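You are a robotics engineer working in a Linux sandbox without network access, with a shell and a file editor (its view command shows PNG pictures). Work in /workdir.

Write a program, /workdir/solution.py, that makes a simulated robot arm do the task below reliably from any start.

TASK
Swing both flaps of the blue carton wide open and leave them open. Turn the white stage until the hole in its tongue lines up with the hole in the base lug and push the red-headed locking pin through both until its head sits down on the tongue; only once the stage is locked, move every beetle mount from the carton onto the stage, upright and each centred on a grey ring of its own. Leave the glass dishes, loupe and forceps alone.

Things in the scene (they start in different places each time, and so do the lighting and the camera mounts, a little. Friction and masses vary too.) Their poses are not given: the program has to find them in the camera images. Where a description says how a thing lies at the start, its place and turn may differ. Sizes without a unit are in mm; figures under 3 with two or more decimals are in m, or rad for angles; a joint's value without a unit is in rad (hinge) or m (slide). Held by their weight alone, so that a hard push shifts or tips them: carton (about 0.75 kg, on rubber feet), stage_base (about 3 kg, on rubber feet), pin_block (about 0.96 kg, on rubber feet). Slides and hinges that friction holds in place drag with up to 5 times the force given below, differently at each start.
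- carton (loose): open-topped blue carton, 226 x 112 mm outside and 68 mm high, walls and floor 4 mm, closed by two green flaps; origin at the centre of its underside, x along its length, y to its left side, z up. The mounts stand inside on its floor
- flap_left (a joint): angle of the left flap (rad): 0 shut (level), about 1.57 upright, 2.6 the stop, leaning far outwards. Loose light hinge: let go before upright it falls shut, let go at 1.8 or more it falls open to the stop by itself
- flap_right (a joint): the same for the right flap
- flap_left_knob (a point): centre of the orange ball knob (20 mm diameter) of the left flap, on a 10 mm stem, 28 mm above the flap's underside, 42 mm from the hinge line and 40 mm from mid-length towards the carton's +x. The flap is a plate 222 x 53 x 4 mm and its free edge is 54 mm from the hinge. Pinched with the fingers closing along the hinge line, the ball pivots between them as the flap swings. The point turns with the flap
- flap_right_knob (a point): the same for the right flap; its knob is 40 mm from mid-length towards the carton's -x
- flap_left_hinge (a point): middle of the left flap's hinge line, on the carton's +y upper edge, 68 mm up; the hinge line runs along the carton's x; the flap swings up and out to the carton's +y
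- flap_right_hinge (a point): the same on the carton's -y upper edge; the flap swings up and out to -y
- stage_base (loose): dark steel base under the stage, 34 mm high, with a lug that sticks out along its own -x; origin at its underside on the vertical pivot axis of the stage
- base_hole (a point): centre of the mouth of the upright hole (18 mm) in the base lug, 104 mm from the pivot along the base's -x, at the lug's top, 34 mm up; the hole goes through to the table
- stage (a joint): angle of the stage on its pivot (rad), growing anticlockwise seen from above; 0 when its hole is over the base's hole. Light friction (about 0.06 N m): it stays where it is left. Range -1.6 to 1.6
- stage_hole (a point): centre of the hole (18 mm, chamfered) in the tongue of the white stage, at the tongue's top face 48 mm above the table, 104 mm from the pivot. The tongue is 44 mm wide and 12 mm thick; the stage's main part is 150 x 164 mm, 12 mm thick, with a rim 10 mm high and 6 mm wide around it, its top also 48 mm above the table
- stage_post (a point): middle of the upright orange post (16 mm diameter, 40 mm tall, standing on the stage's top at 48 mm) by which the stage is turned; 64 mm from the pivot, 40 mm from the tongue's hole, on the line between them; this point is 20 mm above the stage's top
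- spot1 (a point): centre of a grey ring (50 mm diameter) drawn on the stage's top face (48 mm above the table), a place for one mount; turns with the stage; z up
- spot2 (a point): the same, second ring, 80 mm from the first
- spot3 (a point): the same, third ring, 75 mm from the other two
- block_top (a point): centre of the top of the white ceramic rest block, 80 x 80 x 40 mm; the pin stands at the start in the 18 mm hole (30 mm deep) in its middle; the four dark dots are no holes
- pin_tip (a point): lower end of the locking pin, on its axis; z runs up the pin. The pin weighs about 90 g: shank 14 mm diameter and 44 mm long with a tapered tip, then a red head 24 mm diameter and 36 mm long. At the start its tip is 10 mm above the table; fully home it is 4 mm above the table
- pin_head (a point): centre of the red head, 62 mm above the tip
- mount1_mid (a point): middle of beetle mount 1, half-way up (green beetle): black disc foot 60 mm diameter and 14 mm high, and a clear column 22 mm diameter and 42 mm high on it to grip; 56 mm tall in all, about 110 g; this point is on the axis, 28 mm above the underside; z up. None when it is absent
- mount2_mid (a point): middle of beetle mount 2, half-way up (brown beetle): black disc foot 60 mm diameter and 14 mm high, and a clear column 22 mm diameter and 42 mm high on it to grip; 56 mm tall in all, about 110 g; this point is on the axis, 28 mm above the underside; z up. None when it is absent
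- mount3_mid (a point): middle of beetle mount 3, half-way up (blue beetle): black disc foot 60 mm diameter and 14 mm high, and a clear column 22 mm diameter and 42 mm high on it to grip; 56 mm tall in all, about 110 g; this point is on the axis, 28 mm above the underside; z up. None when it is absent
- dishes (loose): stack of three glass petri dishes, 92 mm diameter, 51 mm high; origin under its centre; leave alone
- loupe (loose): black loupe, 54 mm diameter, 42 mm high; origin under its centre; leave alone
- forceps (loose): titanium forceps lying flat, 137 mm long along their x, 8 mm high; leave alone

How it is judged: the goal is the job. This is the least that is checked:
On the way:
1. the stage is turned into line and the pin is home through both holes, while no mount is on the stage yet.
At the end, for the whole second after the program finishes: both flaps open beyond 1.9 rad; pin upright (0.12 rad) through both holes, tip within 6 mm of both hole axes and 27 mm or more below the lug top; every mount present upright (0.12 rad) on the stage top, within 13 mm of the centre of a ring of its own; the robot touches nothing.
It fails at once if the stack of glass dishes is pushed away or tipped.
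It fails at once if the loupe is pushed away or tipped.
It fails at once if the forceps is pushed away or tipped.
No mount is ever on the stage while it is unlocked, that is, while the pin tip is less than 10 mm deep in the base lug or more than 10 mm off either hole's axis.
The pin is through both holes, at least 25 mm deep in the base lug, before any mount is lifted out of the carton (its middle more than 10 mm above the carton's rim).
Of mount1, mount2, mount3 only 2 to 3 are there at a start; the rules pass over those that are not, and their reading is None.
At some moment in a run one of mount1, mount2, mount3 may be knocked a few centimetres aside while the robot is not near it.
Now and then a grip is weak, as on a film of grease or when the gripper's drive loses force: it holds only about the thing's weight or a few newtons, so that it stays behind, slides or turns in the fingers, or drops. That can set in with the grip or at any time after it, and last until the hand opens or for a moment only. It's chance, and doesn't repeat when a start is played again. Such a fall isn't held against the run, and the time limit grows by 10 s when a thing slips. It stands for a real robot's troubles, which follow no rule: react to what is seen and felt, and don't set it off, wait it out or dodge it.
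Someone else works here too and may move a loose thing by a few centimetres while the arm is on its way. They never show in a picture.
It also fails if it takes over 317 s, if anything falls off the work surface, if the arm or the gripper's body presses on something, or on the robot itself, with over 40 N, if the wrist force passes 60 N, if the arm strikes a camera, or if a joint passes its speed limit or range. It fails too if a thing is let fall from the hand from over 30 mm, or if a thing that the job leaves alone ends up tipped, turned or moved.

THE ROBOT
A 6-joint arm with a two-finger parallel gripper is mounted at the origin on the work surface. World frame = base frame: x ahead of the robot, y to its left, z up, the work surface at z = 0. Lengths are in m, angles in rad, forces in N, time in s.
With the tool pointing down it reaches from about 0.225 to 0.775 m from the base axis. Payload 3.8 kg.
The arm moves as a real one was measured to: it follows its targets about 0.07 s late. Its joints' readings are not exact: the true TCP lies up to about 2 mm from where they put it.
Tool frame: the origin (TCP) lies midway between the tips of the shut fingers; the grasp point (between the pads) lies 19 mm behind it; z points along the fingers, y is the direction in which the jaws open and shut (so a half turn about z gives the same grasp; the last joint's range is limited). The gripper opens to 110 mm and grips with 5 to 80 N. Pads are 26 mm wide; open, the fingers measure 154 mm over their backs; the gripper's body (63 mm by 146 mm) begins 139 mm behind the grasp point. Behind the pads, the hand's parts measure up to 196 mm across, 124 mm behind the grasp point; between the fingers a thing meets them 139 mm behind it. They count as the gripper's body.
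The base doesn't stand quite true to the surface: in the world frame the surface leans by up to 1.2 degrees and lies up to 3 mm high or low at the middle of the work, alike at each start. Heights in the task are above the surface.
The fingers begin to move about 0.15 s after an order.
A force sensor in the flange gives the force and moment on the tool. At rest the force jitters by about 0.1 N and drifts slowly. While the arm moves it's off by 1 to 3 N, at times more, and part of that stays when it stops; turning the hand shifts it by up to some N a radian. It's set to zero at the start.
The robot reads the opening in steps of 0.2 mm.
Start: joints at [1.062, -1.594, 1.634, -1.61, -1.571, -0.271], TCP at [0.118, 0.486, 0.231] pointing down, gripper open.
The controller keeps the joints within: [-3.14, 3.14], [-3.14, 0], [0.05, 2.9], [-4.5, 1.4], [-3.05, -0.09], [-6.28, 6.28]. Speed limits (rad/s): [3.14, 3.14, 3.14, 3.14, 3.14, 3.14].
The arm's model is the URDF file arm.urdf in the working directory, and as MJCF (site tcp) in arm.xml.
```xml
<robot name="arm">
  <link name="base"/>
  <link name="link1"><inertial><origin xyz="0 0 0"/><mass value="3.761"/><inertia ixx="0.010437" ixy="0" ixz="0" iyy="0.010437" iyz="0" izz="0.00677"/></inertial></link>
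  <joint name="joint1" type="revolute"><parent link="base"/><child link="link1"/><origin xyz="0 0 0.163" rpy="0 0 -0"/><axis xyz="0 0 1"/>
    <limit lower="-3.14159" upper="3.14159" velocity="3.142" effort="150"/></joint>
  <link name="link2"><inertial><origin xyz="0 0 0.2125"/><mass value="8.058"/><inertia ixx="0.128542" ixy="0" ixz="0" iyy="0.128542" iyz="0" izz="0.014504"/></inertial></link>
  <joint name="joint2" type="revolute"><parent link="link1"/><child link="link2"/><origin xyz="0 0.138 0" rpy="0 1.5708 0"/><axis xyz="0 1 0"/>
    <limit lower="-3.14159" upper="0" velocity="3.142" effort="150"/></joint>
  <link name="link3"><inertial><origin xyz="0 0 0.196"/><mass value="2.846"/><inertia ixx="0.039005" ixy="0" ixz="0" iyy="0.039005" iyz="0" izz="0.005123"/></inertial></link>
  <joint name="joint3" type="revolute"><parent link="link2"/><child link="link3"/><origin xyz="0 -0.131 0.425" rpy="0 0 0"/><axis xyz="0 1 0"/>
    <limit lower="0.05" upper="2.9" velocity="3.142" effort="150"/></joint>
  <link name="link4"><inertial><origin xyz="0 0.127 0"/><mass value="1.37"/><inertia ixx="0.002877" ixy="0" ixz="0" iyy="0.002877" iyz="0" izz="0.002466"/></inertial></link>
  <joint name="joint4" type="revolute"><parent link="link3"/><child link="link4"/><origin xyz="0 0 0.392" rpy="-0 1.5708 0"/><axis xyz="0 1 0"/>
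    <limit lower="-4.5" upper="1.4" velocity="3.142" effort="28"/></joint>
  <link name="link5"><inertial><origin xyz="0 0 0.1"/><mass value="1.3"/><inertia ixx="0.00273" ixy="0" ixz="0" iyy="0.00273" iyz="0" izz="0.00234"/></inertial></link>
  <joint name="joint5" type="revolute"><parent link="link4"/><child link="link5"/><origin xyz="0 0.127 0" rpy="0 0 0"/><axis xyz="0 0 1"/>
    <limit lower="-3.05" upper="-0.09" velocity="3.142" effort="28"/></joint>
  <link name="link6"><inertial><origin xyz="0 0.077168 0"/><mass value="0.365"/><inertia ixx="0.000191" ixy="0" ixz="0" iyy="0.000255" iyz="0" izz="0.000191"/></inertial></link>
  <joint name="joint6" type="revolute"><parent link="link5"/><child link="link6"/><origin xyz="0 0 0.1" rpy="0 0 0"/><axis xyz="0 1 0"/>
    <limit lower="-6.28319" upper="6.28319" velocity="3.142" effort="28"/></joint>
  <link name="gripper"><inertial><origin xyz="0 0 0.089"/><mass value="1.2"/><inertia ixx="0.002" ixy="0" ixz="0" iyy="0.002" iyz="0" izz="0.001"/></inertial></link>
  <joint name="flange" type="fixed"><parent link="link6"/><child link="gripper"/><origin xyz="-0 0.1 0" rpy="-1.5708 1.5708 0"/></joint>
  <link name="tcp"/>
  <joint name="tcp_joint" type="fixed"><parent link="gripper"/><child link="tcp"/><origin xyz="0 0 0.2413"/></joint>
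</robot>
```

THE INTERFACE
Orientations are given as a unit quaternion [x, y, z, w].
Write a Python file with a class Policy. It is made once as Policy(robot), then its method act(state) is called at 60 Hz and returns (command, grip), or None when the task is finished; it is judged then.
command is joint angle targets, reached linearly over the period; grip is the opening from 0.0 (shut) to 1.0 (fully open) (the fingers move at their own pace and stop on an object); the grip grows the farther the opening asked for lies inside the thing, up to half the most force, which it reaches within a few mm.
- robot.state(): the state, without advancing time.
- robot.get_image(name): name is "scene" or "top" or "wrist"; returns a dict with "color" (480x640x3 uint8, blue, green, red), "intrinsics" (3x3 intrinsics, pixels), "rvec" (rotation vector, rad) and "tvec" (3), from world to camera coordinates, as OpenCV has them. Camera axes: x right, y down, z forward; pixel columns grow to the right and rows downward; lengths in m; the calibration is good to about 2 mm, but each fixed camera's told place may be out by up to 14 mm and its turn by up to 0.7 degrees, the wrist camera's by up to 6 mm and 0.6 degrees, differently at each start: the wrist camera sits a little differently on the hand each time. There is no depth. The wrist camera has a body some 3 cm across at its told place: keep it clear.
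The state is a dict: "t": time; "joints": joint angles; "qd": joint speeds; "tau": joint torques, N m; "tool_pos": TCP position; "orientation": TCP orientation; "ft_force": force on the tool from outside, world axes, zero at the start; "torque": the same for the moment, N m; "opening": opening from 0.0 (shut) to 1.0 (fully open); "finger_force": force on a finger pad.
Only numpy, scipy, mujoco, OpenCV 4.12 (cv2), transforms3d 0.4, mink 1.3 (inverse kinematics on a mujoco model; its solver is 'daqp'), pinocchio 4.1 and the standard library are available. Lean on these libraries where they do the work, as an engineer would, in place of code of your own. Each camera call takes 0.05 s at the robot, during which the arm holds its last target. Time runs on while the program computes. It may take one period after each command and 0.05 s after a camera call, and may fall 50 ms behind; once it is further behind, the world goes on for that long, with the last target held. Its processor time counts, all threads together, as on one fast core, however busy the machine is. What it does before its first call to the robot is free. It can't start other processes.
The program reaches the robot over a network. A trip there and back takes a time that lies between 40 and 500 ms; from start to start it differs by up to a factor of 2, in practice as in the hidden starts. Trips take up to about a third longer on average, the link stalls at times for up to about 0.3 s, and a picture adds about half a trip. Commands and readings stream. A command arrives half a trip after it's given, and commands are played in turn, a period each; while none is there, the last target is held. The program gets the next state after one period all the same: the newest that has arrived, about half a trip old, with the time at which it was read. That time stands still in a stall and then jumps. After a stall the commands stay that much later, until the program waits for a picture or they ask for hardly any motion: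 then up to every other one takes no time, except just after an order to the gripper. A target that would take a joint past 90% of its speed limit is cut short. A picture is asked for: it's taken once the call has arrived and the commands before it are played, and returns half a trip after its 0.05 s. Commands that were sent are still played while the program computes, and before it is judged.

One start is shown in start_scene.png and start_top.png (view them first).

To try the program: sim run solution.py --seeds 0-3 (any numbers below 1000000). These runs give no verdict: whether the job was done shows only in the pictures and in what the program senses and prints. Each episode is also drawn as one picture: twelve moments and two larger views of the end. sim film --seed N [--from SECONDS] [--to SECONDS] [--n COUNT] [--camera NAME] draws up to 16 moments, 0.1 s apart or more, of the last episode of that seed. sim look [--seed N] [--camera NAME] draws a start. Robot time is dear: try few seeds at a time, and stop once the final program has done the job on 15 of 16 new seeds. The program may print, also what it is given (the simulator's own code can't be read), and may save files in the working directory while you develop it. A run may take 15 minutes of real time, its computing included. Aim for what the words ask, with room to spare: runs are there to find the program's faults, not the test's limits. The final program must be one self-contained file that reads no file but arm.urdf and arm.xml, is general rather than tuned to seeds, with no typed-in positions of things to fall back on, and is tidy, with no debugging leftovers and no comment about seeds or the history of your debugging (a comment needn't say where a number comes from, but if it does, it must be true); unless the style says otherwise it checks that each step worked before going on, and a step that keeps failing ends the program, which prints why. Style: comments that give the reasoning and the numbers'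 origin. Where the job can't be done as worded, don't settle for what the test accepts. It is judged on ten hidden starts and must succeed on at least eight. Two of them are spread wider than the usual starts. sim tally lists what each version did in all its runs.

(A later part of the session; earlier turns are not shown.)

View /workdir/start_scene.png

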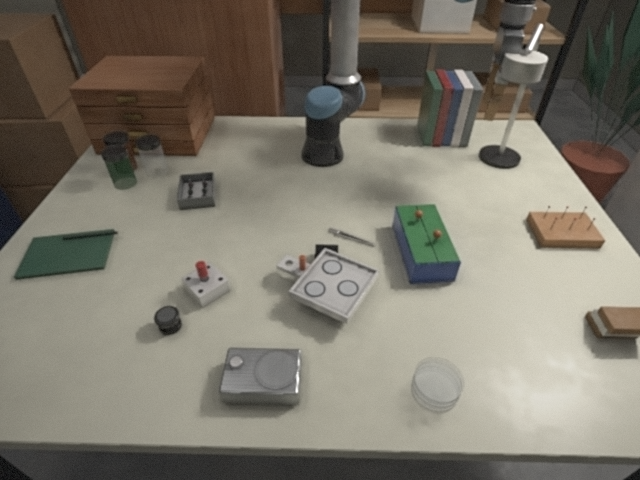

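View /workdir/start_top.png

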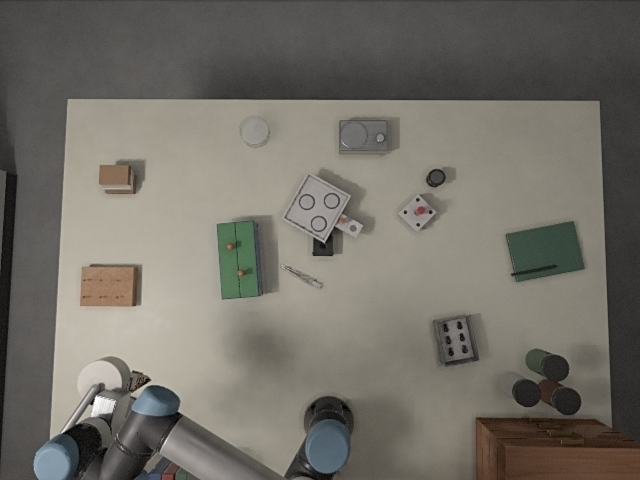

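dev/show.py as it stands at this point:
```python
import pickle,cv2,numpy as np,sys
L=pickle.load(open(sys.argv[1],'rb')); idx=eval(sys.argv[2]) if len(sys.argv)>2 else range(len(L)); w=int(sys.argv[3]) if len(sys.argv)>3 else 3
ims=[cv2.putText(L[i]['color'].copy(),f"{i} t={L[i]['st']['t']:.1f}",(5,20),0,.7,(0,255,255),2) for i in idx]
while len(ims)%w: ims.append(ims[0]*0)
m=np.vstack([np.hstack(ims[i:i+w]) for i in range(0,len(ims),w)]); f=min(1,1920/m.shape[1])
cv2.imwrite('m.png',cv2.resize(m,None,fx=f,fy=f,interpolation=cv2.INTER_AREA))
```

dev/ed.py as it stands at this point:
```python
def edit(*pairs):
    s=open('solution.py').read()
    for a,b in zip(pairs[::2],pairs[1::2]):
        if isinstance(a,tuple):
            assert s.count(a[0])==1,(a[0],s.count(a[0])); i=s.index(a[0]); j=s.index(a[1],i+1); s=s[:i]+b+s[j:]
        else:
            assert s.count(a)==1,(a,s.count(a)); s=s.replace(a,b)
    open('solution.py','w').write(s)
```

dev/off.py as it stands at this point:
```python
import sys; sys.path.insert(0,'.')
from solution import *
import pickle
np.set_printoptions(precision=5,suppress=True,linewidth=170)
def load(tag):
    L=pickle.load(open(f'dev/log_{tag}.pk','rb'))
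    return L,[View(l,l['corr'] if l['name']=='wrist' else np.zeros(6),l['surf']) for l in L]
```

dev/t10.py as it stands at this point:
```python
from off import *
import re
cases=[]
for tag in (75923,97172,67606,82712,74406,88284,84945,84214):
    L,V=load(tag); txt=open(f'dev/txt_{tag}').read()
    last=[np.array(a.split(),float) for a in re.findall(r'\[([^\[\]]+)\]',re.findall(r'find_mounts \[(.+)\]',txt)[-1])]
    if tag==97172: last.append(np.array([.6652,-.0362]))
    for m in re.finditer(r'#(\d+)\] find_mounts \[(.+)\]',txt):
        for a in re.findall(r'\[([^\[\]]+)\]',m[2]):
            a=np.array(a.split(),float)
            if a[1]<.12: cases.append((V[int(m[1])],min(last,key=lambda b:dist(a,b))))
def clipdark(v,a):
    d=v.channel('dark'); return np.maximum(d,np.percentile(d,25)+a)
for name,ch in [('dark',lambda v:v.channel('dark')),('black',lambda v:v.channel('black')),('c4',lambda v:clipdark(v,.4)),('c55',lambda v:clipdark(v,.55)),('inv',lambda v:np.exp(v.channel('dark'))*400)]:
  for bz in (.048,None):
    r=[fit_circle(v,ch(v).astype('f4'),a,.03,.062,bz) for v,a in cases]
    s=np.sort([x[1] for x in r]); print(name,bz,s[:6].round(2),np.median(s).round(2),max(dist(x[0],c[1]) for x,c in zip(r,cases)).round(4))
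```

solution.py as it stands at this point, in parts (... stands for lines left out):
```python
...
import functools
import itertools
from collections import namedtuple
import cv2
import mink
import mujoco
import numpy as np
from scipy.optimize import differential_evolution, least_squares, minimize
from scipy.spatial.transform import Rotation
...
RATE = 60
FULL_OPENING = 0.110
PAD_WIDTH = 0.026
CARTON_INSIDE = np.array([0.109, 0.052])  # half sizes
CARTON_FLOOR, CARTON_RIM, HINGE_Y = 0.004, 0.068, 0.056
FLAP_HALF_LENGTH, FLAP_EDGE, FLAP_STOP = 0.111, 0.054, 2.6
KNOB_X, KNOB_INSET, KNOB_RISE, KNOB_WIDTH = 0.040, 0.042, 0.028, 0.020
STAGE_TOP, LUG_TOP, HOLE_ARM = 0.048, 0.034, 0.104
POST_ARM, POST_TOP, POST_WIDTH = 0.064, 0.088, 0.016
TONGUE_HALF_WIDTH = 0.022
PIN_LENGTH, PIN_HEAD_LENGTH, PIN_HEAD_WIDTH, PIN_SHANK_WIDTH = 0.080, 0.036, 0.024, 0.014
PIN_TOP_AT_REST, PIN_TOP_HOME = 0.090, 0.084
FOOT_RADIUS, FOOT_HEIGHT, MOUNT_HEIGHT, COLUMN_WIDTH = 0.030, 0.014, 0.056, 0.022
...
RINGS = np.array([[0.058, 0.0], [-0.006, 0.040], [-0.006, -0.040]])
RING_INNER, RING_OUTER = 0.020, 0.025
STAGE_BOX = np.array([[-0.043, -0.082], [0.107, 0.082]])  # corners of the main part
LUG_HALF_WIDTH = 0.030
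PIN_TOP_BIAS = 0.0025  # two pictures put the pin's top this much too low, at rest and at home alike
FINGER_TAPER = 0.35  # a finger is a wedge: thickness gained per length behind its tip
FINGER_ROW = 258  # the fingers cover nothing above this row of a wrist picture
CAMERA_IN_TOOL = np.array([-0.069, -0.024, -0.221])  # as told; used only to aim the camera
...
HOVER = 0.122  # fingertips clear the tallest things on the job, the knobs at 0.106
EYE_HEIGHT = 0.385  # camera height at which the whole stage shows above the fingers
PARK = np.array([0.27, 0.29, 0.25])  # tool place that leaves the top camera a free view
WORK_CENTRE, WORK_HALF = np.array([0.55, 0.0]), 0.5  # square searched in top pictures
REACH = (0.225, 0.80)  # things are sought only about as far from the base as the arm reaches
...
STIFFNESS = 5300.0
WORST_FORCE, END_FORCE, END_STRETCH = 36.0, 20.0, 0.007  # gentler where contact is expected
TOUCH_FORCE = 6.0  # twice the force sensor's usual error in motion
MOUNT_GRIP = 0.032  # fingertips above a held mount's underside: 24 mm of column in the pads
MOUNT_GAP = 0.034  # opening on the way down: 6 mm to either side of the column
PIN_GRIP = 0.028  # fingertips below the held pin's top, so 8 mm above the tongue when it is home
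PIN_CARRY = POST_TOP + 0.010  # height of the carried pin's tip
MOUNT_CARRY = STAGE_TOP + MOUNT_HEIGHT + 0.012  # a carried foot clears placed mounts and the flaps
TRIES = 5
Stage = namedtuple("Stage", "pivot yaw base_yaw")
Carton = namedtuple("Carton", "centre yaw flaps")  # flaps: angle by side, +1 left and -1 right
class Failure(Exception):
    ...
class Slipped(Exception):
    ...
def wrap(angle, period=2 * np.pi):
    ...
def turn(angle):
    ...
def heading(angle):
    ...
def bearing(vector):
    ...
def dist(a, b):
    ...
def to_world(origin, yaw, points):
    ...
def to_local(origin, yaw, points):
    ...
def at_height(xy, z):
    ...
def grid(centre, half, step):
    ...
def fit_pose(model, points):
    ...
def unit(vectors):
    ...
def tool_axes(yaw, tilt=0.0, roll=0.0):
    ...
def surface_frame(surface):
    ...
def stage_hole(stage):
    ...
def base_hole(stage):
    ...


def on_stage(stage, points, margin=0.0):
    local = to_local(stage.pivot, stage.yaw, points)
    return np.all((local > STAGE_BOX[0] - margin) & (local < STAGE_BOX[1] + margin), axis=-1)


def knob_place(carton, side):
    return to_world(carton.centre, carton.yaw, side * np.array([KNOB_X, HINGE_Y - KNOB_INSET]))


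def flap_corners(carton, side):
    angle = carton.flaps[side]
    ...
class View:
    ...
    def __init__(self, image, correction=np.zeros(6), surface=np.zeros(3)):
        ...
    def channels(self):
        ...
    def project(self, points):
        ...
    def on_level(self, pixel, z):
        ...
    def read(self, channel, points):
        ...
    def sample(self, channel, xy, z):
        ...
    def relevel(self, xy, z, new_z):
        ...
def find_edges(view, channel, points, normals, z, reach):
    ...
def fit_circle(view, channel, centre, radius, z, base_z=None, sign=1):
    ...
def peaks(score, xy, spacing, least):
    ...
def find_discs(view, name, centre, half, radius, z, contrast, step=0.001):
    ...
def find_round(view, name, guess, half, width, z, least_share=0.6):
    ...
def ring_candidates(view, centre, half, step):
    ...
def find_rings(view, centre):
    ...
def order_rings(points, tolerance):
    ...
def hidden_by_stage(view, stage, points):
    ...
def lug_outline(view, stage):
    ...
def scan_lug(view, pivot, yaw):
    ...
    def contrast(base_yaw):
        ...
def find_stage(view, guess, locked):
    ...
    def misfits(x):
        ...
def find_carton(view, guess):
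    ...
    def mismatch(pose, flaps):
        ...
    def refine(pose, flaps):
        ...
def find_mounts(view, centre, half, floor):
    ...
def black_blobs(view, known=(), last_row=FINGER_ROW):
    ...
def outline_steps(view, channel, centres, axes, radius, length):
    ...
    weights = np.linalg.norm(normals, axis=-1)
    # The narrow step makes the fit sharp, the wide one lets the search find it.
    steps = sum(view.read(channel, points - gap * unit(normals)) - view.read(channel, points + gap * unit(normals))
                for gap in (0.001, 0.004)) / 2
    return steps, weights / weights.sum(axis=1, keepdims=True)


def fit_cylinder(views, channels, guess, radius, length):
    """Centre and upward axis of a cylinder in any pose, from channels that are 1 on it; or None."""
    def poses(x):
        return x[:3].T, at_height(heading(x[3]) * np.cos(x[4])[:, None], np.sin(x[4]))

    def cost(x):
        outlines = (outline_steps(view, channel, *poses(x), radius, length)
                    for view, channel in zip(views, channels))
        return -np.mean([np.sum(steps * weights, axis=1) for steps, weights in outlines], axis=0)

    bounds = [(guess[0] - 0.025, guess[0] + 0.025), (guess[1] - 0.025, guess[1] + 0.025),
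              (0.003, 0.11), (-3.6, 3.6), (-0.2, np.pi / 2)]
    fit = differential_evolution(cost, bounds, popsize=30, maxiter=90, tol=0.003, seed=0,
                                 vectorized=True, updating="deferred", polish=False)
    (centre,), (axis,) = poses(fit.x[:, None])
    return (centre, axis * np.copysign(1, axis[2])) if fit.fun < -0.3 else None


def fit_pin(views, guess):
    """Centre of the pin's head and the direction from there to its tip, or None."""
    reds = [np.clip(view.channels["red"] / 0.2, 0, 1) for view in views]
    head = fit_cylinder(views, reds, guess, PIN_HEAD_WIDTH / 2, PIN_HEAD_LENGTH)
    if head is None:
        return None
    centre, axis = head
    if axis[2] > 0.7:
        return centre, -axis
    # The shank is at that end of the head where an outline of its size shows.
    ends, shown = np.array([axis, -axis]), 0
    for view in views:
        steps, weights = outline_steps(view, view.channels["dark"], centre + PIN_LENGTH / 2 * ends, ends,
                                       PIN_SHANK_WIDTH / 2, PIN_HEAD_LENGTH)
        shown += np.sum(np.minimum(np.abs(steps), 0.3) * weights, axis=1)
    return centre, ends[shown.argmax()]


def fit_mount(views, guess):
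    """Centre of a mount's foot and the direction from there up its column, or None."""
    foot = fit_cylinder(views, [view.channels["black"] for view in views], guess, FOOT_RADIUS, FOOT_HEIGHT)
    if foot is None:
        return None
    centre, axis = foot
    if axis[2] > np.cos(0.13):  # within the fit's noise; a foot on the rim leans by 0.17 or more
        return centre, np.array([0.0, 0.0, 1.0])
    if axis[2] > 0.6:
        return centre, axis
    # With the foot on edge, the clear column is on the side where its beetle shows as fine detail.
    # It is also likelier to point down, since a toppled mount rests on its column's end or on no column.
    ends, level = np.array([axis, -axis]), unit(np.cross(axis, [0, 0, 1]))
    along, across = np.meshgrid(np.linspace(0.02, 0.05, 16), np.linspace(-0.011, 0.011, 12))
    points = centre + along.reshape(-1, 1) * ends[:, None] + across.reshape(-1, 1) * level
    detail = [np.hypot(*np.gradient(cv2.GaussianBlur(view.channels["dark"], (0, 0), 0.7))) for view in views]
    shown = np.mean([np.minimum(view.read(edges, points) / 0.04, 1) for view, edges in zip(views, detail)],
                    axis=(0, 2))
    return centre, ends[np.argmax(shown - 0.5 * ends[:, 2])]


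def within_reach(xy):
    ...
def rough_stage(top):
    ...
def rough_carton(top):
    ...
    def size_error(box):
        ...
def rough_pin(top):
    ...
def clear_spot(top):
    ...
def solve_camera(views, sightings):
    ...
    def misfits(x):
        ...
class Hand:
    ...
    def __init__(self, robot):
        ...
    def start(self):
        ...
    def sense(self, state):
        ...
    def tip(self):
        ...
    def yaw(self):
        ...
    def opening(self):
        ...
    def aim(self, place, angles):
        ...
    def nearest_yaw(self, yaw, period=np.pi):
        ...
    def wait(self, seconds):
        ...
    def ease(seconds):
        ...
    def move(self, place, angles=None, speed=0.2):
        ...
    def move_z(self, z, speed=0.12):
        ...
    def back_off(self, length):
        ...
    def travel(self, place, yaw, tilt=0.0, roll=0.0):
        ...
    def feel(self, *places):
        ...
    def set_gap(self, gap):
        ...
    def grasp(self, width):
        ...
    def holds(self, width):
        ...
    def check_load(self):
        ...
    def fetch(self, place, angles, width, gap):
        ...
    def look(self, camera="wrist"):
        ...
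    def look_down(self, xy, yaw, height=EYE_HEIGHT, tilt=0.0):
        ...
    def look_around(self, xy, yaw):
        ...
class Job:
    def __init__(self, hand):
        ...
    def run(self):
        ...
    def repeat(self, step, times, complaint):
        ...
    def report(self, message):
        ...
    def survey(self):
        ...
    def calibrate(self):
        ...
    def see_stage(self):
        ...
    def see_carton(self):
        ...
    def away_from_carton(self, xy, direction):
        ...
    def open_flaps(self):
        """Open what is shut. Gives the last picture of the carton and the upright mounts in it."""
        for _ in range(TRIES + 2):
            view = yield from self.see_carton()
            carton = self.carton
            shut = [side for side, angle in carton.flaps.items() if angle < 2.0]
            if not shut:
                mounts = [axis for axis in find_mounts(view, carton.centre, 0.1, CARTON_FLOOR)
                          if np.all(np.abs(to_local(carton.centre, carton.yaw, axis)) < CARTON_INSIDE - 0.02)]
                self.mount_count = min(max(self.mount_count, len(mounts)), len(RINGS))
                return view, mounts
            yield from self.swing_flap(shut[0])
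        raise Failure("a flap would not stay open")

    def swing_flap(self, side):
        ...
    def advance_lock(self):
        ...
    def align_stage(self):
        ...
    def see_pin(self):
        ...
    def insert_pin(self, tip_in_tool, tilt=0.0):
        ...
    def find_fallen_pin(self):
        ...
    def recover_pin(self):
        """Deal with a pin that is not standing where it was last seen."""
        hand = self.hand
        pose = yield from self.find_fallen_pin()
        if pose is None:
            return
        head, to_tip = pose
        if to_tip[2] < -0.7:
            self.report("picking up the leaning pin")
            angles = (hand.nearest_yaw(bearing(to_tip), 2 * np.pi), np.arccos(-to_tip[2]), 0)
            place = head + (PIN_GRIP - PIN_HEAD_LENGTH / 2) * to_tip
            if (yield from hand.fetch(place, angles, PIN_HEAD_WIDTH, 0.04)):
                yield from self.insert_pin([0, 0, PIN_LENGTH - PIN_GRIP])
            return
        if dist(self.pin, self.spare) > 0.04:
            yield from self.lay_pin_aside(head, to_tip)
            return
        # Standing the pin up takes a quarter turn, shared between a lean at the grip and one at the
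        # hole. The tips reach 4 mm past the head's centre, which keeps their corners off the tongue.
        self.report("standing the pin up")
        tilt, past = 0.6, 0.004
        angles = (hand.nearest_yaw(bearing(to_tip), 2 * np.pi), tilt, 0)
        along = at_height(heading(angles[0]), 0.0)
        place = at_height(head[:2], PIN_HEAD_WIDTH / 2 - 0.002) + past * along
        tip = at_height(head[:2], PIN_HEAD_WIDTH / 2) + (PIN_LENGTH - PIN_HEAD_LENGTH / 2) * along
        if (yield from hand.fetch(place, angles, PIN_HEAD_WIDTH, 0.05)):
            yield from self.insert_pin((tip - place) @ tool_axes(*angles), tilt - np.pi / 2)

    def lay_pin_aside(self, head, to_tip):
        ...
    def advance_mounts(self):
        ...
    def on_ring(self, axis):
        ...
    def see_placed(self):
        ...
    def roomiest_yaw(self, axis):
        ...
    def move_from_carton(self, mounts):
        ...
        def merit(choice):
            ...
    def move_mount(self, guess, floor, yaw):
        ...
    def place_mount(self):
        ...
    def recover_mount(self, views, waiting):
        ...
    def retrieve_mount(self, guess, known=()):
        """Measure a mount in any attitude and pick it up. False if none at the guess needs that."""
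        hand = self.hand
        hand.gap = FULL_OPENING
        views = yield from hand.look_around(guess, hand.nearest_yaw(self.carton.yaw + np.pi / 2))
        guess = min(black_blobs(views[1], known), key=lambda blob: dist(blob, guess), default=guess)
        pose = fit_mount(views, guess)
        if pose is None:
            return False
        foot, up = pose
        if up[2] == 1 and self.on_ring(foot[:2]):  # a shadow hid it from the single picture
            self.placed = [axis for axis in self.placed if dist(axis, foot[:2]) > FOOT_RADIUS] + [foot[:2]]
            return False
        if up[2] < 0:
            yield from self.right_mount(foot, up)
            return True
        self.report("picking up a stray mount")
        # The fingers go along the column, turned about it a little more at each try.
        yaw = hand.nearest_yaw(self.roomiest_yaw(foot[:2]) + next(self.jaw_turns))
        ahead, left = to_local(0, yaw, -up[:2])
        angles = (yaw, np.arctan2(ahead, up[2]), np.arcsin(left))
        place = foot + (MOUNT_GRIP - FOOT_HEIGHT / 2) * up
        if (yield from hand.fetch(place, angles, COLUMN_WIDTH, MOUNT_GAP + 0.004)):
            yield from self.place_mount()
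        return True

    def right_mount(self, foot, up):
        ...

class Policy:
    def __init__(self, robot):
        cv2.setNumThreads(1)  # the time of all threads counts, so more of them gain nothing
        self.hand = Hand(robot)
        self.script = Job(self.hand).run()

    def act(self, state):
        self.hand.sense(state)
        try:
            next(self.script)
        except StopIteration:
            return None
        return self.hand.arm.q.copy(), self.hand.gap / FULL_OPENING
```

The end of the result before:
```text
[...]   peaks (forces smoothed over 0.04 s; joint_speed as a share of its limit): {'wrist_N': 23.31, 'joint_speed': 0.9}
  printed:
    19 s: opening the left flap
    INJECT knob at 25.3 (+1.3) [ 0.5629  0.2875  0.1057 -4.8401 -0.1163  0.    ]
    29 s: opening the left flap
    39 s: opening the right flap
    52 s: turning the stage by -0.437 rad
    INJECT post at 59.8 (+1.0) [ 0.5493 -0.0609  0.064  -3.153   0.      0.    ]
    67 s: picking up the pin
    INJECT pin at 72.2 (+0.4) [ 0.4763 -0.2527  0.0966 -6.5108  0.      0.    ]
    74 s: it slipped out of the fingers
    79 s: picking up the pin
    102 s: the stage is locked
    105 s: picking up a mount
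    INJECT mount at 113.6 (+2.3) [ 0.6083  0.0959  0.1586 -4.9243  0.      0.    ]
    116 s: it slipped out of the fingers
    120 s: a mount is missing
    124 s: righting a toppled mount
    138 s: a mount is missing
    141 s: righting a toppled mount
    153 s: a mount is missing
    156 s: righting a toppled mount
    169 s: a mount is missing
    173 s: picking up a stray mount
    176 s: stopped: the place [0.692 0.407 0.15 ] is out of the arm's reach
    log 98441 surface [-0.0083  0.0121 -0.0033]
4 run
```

```bash
cd /workdir; for t in 64121 98441 71344 89324; do echo == $t; sed -n '/INJECT/,$p' dev/txt_$t | awk '/slipped/{f=1} f' | grep -E "fit_|fetch|grasp|feel False|\*\*|clear_spot" | cut -c1-150; done; python3 - <<'E'
import numpy as np
for t in (64121,98441):
    T=np.load(f'dev/tr_{t}.npy'); q=np.abs(T[:,1:7]); i=q.max(1).argmax(); print(T[i,0],T[i,1:7],T[i,12:15]); print(np.unique(T[q.max(1)>2.1,0].round()))
E
python3 dev/show.py dev/log_98441.pk "list(range(len(L)))[-18:][1::2]"
```

View /workdir/m.png

```text
== 64121
  [76.2 #20] ** it slipped out of the fingers
  [91.0 #28] fit_pin ([ 0.6322 -0.0201  0.0611], [-0.8164 -0.5641  0.1237])
  [91.0 #28] ** moving the fallen pin into the clear
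  [97.9 #28] feel False pose [ 0.6322 -0.0201  0.0546 -5.6786  0.      0.    ] open 0.0360 ff 3.4
  [98.7 #28] grasp True pose [ 0.6322 -0.0201  0.0546 -5.6786  0.      0.    ] open 0.0208 ff 39.9
  [102.7 #28] fetch True pose [ 0.6322 -0.0201  0.17   -5.6786  0.      0.    ] open 0.0208 ff 39.9
  [110.3 #28] feel False pose [ 0.332  -0.146   0.0067 -6.6975  0.      0.    ] open 0.0208 ff 39.9
  [120.8 #34] fit_pin ([ 0.3322 -0.1463  0.0127], [ 0.9011 -0.4274  0.0736])
  [120.8 #34] ** standing the pin up
  [125.5 #34] ** stopped: the place [ 0.265 -0.126  0.122] is out of the arm's reach
== 98441
  [74.4 #19] ** it slipped out of the fingers
  [78.9 #22] ** picking up the pin
  [83.7 #22] grasp True pose [ 0.4759 -0.2526  0.0625 -3.3712  0.      0.    ] open 0.0208 ff 40.0
  [95.4 #23] feel False pose [ 0.512  -0.0379  0.0559 -3.3718  0.      0.    ] open 0.0208 ff 40.0
  [102.3 #26] ** the stage is locked
  [104.7 #27] ** picking up a mount
  [111.3 #28] grasp True pose [ 0.5176  0.264   0.036  -4.8869  0.      0.    ] open 0.0187 ff 40.0
  [115.7 #29] ** it slipped out of the fingers
  [120.4 #31] ** a mount is missing
  [124.3 #34] fit_mount ([0.6555 0.0196 0.0496], [ 0.2192  0.975  -0.0362])
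  [124.3 #34] ** righting a toppled mount
  [132.8 #34] grasp False pose [ 0.6556  0.0201  0.0646 -3.3627  0.      0.0362] open 0.0296 ff 0.0
  [133.5 #34] fetch False pose [ 0.6561  0.0221  0.122  -3.3627  0.      0.0362] open 0.0300 ff 0.0
  [137.7 #36] ** a mount is missing
  [141.1 #39] fit_mount ([0.6578 0.0193 0.0558], [ 0.236   0.9714 -0.0268])
  [141.1 #39] ** righting a toppled mount
  [148.2 #39] grasp False pose [ 0.6579  0.0197  0.0708 -3.3799  0.      0.0268] open 0.0296 ff 0.0
  [148.8 #39] fetch False pose [ 0.6583  0.021   0.122  -3.3799  0.      0.0268] open 0.0300 ff 0.0
  [152.9 #41] ** a mount is missing
  [156.4 #44] fit_mount ([0.6528 0.0198 0.0409], [ 0.2153  0.9759 -0.0341])
  [156.4 #44] ** righting a toppled mount
  [164.1 #44] grasp False pose [ 0.6529  0.0203  0.0558 -3.3588  0.      0.0341] open 0.0296 ff 0.0
  [164.9 #44] fetch False pose [ 0.6534  0.0225  0.122  -3.3588  0.      0.0341] open 0.0300 ff 0.0
  [169.1 #46] ** a mount is missing
  [172.6 #49] fit_mount ([0.6618 0.0182 0.0356], [0.1999 0.9769 0.0749])
  [172.6 #49] ** picking up a stray mount
  [175.7 #49] ** stopped: the place [0.692 0.407 0.15 ] is out of the arm's reach
== 71344
  [72.7 #19] ** it slipped out of the fingers
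  [78.1 #22] ** picking up the pin
  [81.7 #22] grasp True pose [ 0.4995 -0.3622  0.0628 -6.4499  0.      0.    ] open 0.0208 ff 40.0
  [92.4 #23] feel False pose [ 0.445  -0.153   0.0559 -3.3105  0.      0.    ] open 0.0208 ff 40.0
  [98.9 #26] ** the stage is locked
  [101.8 #27] ** picking up a mount
  [106.8 #28] grasp True pose [ 0.6089  0.2166  0.036  -5.5851  0.      0.    ] open 0.0187 ff 40.0
  [111.3 #29] ** it slipped out of the fingers
  [117.0 #31] ** a mount is missing
  [123.0 #35] fit_mount ([ 0.5915 -0.0413  0.0259], [ 0.0839  0.901  -0.4255])
  [123.0 #35] ** righting a toppled mount
  [133.4 #35] grasp False pose [ 0.5921 -0.035   0.0395 -3.2345  0.      0.4395] open 0.0296 ff 0.0
  [134.6 #35] fetch False pose [ 0.5957  0.0037  0.122  -3.2345  0.      0.4395] open 0.0300 ff 0.0
  [139.9 #37] ** a mount is missing
  [145.9 #41] fit_mount ([ 0.5919 -0.0402  0.0263], [ 0.0393  0.9105 -0.4117])
  [145.9 #41] ** righting a toppled mount
  [154.9 #41] grasp True pose [ 0.5921 -0.0341  0.04   -3.1847  0.      0.4243] open 0.0106 ff 40.0
  [158.9 #41] fetch True pose [ 0.5921 -0.0341  0.17   -3.1847  0.      0.4243] open 0.0106 ff 40.0
  [172.7 #43] ** a mount is missing
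  [178.4 #47] fit_mount ([0.4927 0.0533 0.0052], [-0.0809 -0.3022  0.9498])
  [178.4 #47] ** picking up a stray mount
  [186.3 #47] grasp True pose [ 0.4907  0.0457  0.029  -1.8429 -0.3181 -0.0033] open 0.0143 ff 39.8
  [190.7 #47] fetch True pose [ 0.4907  0.0457  0.17   -1.8429 -0.3181 -0.0033] open 0.0143 ff 39.8
  [195.7 #48] feel False pose [ 0.6049 -0.1797  0.0858 -1.7391  0.      0.    ] open 0.0145 ff 40.1
  [198.8 #49] ** picking up a mount
  [204.0 #50] grasp True pose [ 0.5441  0.2159  0.036  -1.9199  0.      0.    ] open 0.0166 ff 40.0
  [211.9 #51] feel False pose [ 0.5481 -0.13    0.0808 -1.7375  0.      0.    ] open 0.0166 ff 40.0
  [217.3 #53] ** picking up a mount
  [222.3 #54] grasp True pose [ 0.6081 -0.176   0.08   -0.6406  0.      0.    ] open 0.0166 ff 40.0
  [227.6 #55] feel False pose [ 0.6049 -0.1797  0.0894 -1.7404  0.      0.    ] open 0.0148 ff 40.0
  [233.3 #57] ** done: flaps open, stage locked, 2 mounts on their rings
== 89324
  [76.3 #20] ** it slipped out of the fingers
  [81.7 #23] ** the stage is locked
  [84.2 #24] ** picking up a mount
  [90.5 #25] grasp True pose [ 0.4387  0.2581  0.036  -5.0615  0.      0.    ] open 0.0187 ff 40.0
  [94.4 #26] ** it slipped out of the fingers
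  [99.9 #28] ** a mount is missing
  [103.5 #31] fit_mount ([0.6566 0.0184 0.0586], [ 0.0647 -0.3541  0.933 ])
  [103.5 #31] ** picking up a stray mount
  [109.6 #31] grasp True pose [ 0.6582  0.0095  0.0819 -5.451   0.2298  0.2903] open 0.0192 ff 39.2
  [113.5 #31] feel False pose [ 0.6582  0.0095  0.1234 -5.451   0.2298  0.2903] open 0.0189 ff 39.3
  [117.0 #31] feel False pose [ 0.6582  0.0095  0.083  -5.451   0.2298  0.2903] open 0.0189 ff 39.3
  [118.0 #31] fetch False pose [ 0.661  -0.0057  0.122  -5.451   0.2298  0.2903] open 0.0381 ff 0.0
  [122.4 #33] ** a mount is missing
  [126.1 #36] fit_mount ([0.659  0.0146 0.0586], [ 0.1234 -0.217   0.9683])
  [126.1 #36] ** picking up a stray mount
  [131.5 #36] grasp True pose [ 0.6621  0.0091  0.0828 -4.7058  0.2212  0.1223] open 0.0187 ff 40.0
  [135.0 #36] fetch True pose [ 0.6621  0.0091  0.17   -4.7058  0.2212  0.1223] open 0.0187 ff 40.0
  [139.7 #37] feel False pose [ 0.6941 -0.0294  0.0793 -4.3853  0.      0.    ] open 0.0187 ff 40.0
  [143.1 #38] ** picking up a mount
  [149.7 #39] grasp True pose [ 0.5077  0.228   0.036  -5.7596  0.      0.    ] open 0.0187 ff 40.0
  [153.5 #40] ** it slipped out of the fingers
  [158.3 #42] ** a mount is missing
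  [161.7 #45] fit_mount ([0.6552 0.0156 0.0541], [ 0.1369 -0.2736  0.952 ])
  [161.7 #45] ** picking up a stray mount
  [166.9 #45] grasp True pose [ 0.6586  0.0088  0.0779 -4.7728  0.2713  0.1538] open 0.0189 ff 40.0
  [170.3 #45] fetch True pose [ 0.6586  0.0088  0.17   -4.7728  0.2713  0.1538] open 0.0189 ff 40.0
  [178.0 #47] ** picking up a mount
  [185.6 #48] grasp True pose [ 0.3607  0.2397  0.036  -3.3161  0.      0.    ] open 0.0187 ff 40.0
  [192.8 #49] feel False pose [ 0.6457 -0.0873  0.0811 -4.3854  0.      0.    ] open 0.0187 ff 40.0
  [198.5 #51] ** done: flaps open, stage locked, 3 mounts on their rings
125.725 [-2.45467873 -1.40597232 -0.38191672  2.56847347  1.22008135 -2.67743578] [ 0.26461776 -0.12649759  0.12187052]
[126.]
175.9 [ 0.20477294  1.46626136 -2.81819312  1.59263714 -0.17208826  0.35213501] [0.68835    0.39182602 0.15170913]
[ 77.  86. 176.]
```

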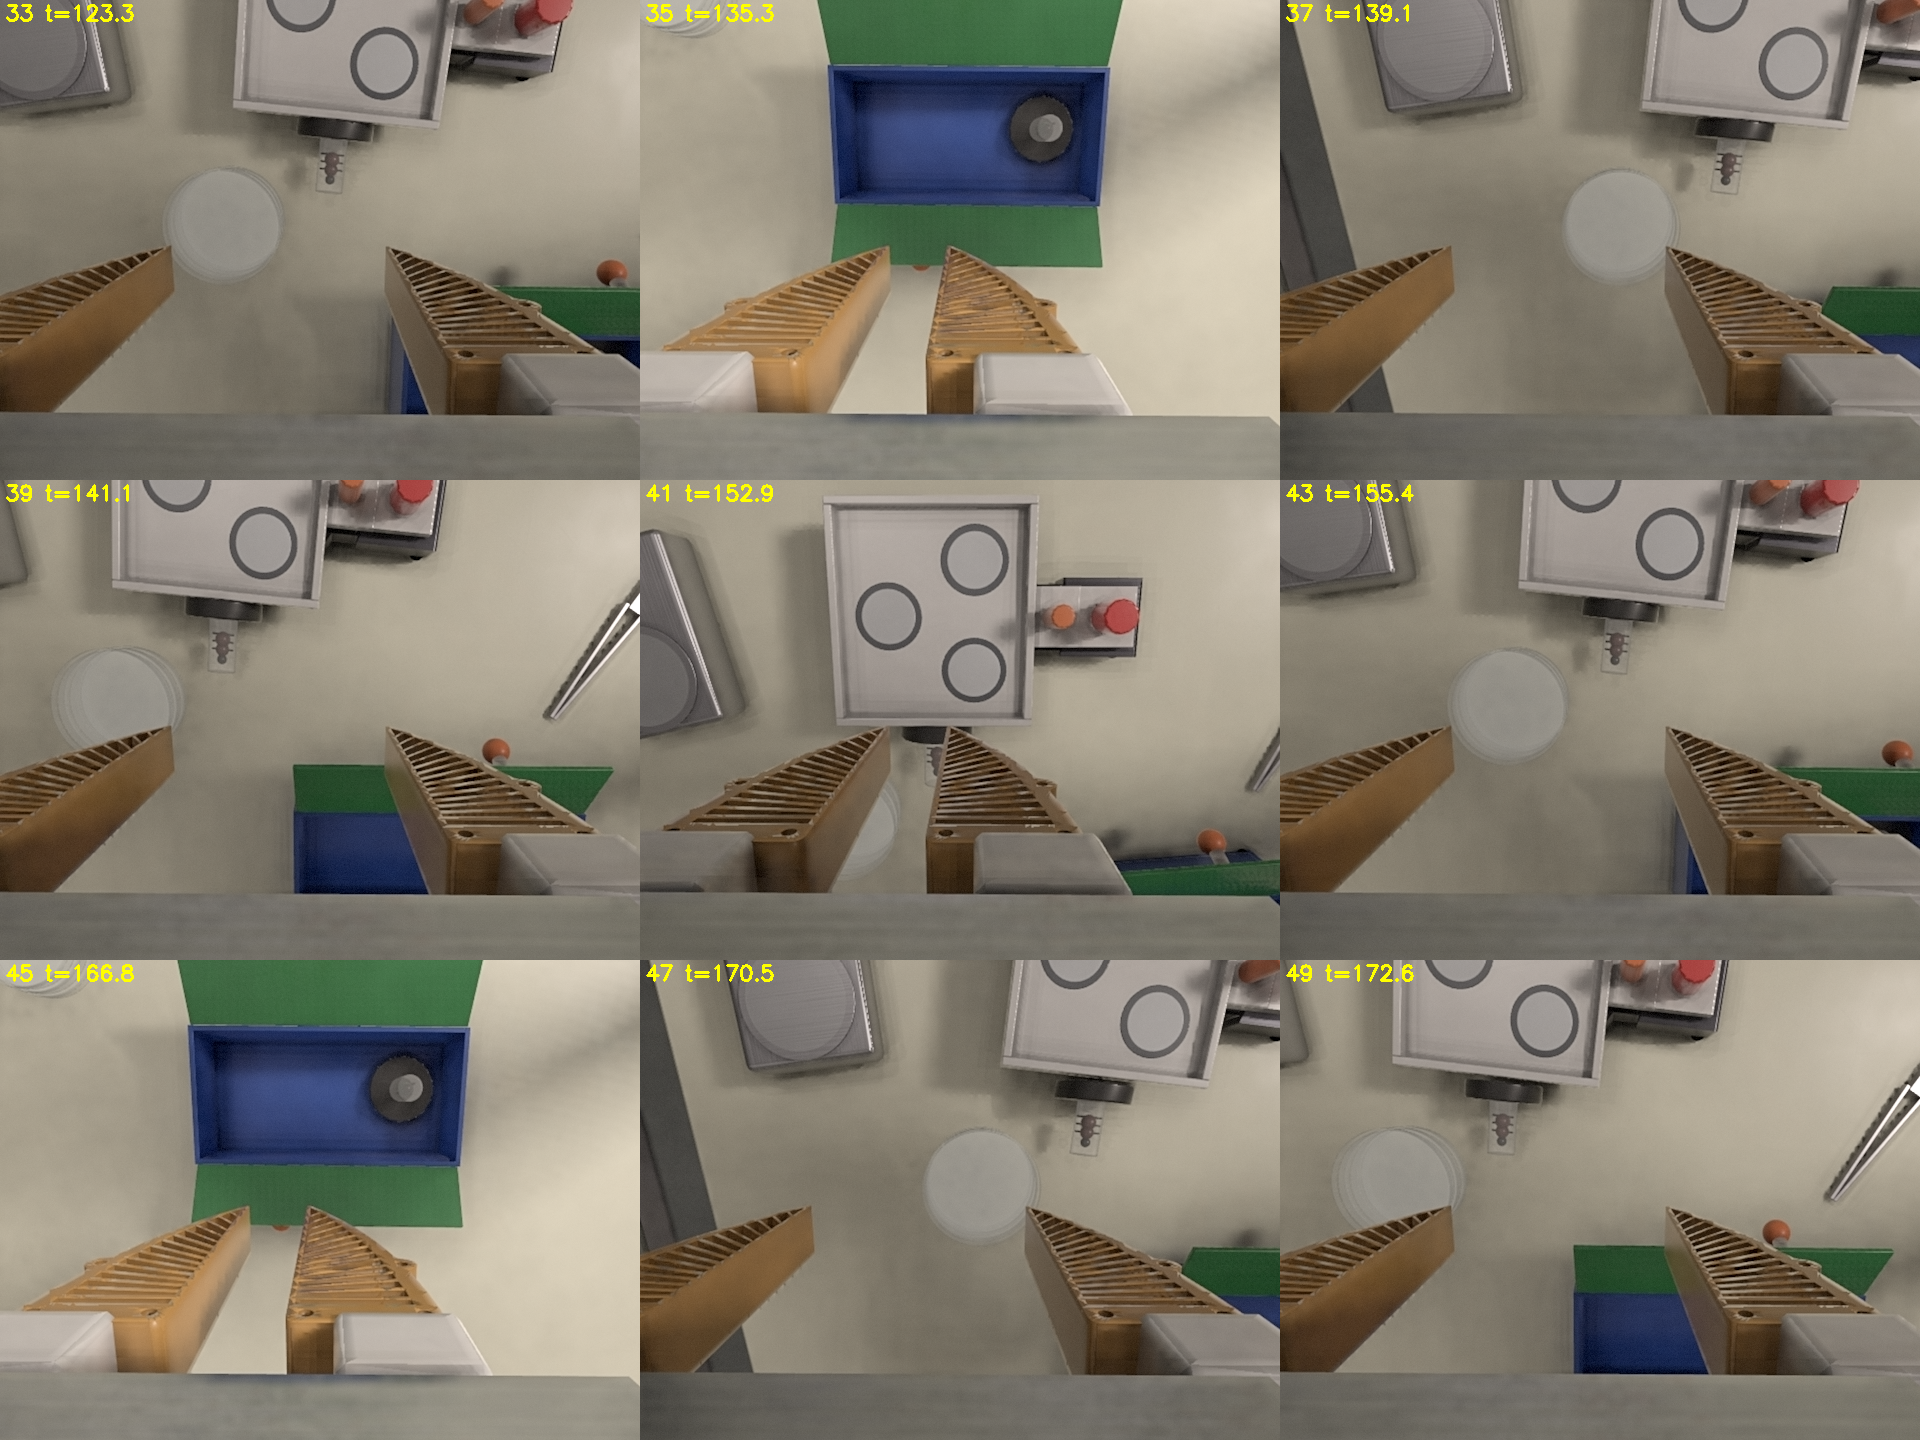

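```bash
cd /workdir; cat > dev/e9.py <<'E'
from ed import edit
edit(('def fit_cylinder','    def cost'),'''def fit_cylinder(views, channels, guess, radius, length, lowest):
    """Centre and upward axis of a cylinder in any attitude, from channels that are 1 on it; or None.

    lowest is the range of heights in which its lowest point lies.
    """
    def poses(x):
        flat, rise = np.cos(x[4]), np.sin(x[4])
        return (at_height(x[:2].T, x[2] + radius * flat + length / 2 * np.abs(rise)),
                at_height(heading(x[3]) * flat[:, None], rise))

''','(0.003, 0.11), (-3.6','lowest, (-3.6',
'PIN_HEAD_WIDTH / 2, PIN_HEAD_LENGTH)\n    if head','PIN_HEAD_WIDTH / 2, PIN_HEAD_LENGTH, (-0.002, 0.095))\n    if head',
'def fit_mount(views, guess):','def fit_mount(views, guess, floor):',
'''guess, FOOT_RADIUS, FOOT_HEIGHT)
''','''guess,
                        FOOT_RADIUS, FOOT_HEIGHT, (floor - 0.002, floor + 0.004))
''',
'''    if axis[2] > np.cos(0.13):  # within the fit's noise; a foot on the rim leans by 0.17 or more
        return centre, np.array([0.0, 0.0, 1.0])
    if axis[2] > 0.6:
        return centre, axis
''','''    if axis[2] > TOPPLED:
        # A lean within the fit's noise is none (on the rim it is 0.17 or more), and the bare table
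        # has nothing to prop a foot up.
        if axis[2] > np.cos(0.13) or floor == 0:
            return at_height(centre[:2], floor + FOOT_HEIGHT / 2), np.array([0.0, 0.0, 1.0])
        return centre, axis
''',
'TRIES = 5\n','''TOPPLED = 0.6  # a mount whose axis has a smaller upward part than this lies on its side
TOP_JOINT_SPEED = 2.0  # rad/s, about two thirds of the limit
TRIES = 5
''',
'        if up[2] < 0:\n','        if up[2] < TOPPLED:\n',
'        pose = fit_mount(views, guess)\n','''        floor = (STAGE_TOP if on_stage(self.stage, guess, -0.003)
                 else CARTON_FLOOR if in_carton(self.carton, guess) else 0.0)
        pose = fit_mount(views, guess, floor)
''',
'''np.all(np.abs(to_local(carton.centre, carton.yaw, axis)) < CARTON_INSIDE - 0.02)]''','in_carton(carton, axis, -0.02)]',
'def knob_place','''def in_carton(carton, point, margin=0.0):
    return np.all(np.abs(to_local(carton.centre, carton.yaw, point)) < CARTON_INSIDE + margin)


def knob_place''',
'        if dist(self.pin, self.spare) > 0.04:','        if dist(self.pin, self.spare) > 0.04 or to_tip[:2] @ unit(self.spare) > -0.7:',
('    def act(self','        return self.hand.arm'),'''    def act(self, state):
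        hand = self.hand
        hand.sense(state)
        if self.sent is None or np.allclose(self.sent, hand.arm.q, rtol=0, atol=1e-9):
            try:
                next(self.script)
            except StopIteration:
                return None
        # Where a path asks for fast joints, as near the edge of reach, the script waits for them.
        step = hand.arm.q - (state["joints"] if self.sent is None else self.sent)
        too_fast = max(np.abs(step).max() * RATE / TOP_JOINT_SPEED, 1.0)
        self.sent = hand.arm.q - step + step / too_fast
''','        return self.hand.arm.q.copy(), self.hand.gap / FULL_OPENING','        return self.sent, hand.gap / FULL_OPENING',
'        self.script = Job(self.hand).run()\n','        self.script = Job(self.hand).run()\n        self.sent = None\n')
E
python3 dev/e9.py; cat > dev/t11.py <<'E'
from off import *
import re
for tag in (64121,98441,71344,89324,74406,88284,84945,84214):
    L,V=load(tag); txt=open(f'dev/txt_{tag}').read()
    for m in re.finditer(r'#(\d+)\] fit_(pin|mount) \(\[(.+?)\], \[(.+?)\]',txt):
        i=int(m[1]); c=np.array(m[3].split(),float); a=np.array(m[4].split(),float); vs=V[i-2:i+1]
        if m[2]=='mount':
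            fl=.048 if tag==89324 else .004 if tag==88284 else 0
            print(tag,c,a,'->',fit_mount(vs,c[:2],fl))
        else:
            ends=np.array([a,-a]); A=B=0
            for v in vs:
                s,w=outline_steps(v,v.channels['dark'],c+.04*ends,ends,.007,.036); A+=np.sum(np.minimum(abs(s),.3)*w,1); B+=np.sum(np.clip(s,-.3,.3)*w,1)
            print(tag,'pin',c,a,A,B,fit_pin(vs,c[:2]))
E
python3 dev/t11.py; python3 dev/show.py dev/log_64121.pk "[26,27,28,32,33,34]"
```

View /workdir/m.png

```text
64121 pin [ 0.6322 -0.0201  0.0611] [-0.8164 -0.5641  0.1237] [0.52624 0.39197] [ 0.03502 -0.1013 ] (array([ 0.63188, -0.02016,  0.06104]), array([-0.8145 , -0.55231,  0.17759]))
64121 pin [ 0.3322 -0.1463  0.0127] [ 0.9011 -0.4274  0.0736] [0.61001 0.09715] [ 0.16681 -0.06418] (array([ 0.33225, -0.14648,  0.01193]), array([ 0.89881, -0.43825, -0.00921]))
98441 [0.6555 0.0196 0.0496] [ 0.2192  0.975  -0.0362] -> (array([0.64969, 0.02032, 0.03251]), array([ 0.21975,  0.97454, -0.04455]))
98441 [0.6578 0.0193 0.0558] [ 0.236   0.9714 -0.0268] -> (array([0.64924, 0.02033, 0.03103]), array([ 0.21708,  0.97495, -0.04856]))
98441 [0.6528 0.0198 0.0409] [ 0.2153  0.9759 -0.0341] -> (array([0.65136, 0.02014, 0.0341 ]), array([ 0.22888,  0.97325, -0.01973]))
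98441 [0.6618 0.0182 0.0356] [0.1999 0.9769 0.0749] -> (array([0.65986, 0.01877, 0.0298 ]), array([0.1864 , 0.97822, 0.0913 ]))
71344 [ 0.5915 -0.0413  0.0259] [ 0.0839  0.901  -0.4255] -> (array([ 0.59153, -0.04132,  0.02819]), array([ 0.08336,  0.90471, -0.41779]))
71344 [ 0.5919 -0.0402  0.0263] [ 0.0393  0.9105 -0.4117] -> (array([ 0.59172, -0.04023,  0.02825]), array([ 0.03861,  0.91216, -0.40802]))
71344 [0.4927 0.0533 0.0052] [-0.0809 -0.3022  0.9498] -> (array([0.49251, 0.0535 , 0.007  ]), array([0., 0., 1.]))
89324 [0.6566 0.0184 0.0586] [ 0.0647 -0.3541  0.933 ] -> (array([0.65677, 0.01905, 0.05797]), array([ 0.10098, -0.13373,  0.98586]))
89324 [0.659  0.0146 0.0586] [ 0.1234 -0.217   0.9683] -> (array([0.65942, 0.01472, 0.05751]), array([ 0.10568, -0.10574,  0.98876]))
89324 [0.6552 0.0156 0.0541] [ 0.1369 -0.2736  0.952 ] -> (array([0.6545 , 0.01673, 0.055  ]), array([0., 0., 1.]))
74406 [ 0.6401 -0.009   0.0257] [-0.8959 -0.0039 -0.4442] -> (array([ 0.64085, -0.0092 ,  0.02797]), array([-0.884  , -0.00027, -0.46749]))
74406 [0.6215 0.0099 0.0271] [-0.8279 -0.2555 -0.4993] -> (array([0.62144, 0.01025, 0.02772]), array([-0.82805, -0.24646, -0.50358]))
74406 [ 0.3052 -0.1472  0.0048] [-0.0665  0.0615  0.9959] -> (array([ 0.30547, -0.1471 ,  0.007  ]), array([0., 0., 1.]))
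88284 [0.4841 0.2818 0.0268] [ 0.3474  0.8918 -0.2899] -> (array([0.48608, 0.28198, 0.03281]), array([ 0.41171,  0.88948, -0.19827]))
88284 [0.4862 0.2864 0.0343] [ 0.3611  0.9112 -0.1981] -> (array([0.4873 , 0.28574, 0.0328 ]), array([ 0.38389,  0.88539, -0.26213]))
84945 pin [0.5704 0.0051 0.011 ] [ 0.9569 -0.2227 -0.1866] [0.4403  0.16349] [ 0.16877 -0.04032] (array([0.57055, 0.00523, 0.01261]), array([ 0.96407, -0.2189 , -0.15051]))
84945 pin [0.3105 0.1396 0.0101] [-0.9063 -0.4091  0.1061] [0.68857 0.13162] [ 0.13435 -0.11724] (array([0.31044, 0.13962, 0.0117 ]), array([-0.90628, -0.41239,  0.09268]))
84214 pin [0.6713 0.093  0.0121] [ 0.5105  0.8538 -0.1022] [0.47088 0.13865] [-0.02215 -0.03355] (array([0.6714 , 0.09299, 0.0124 ]), array([ 0.51747,  0.8501 , -0.0977 ]))
84214 pin [ 0.3114 -0.1555  0.011 ] [-0.9017  0.4125 -0.1291] [0.6711  0.15306] [-0.49302 -0.10607] (array([ 0.31138, -0.15548,  0.01159]), array([-0.90934,  0.40611, -0.09048]))
```

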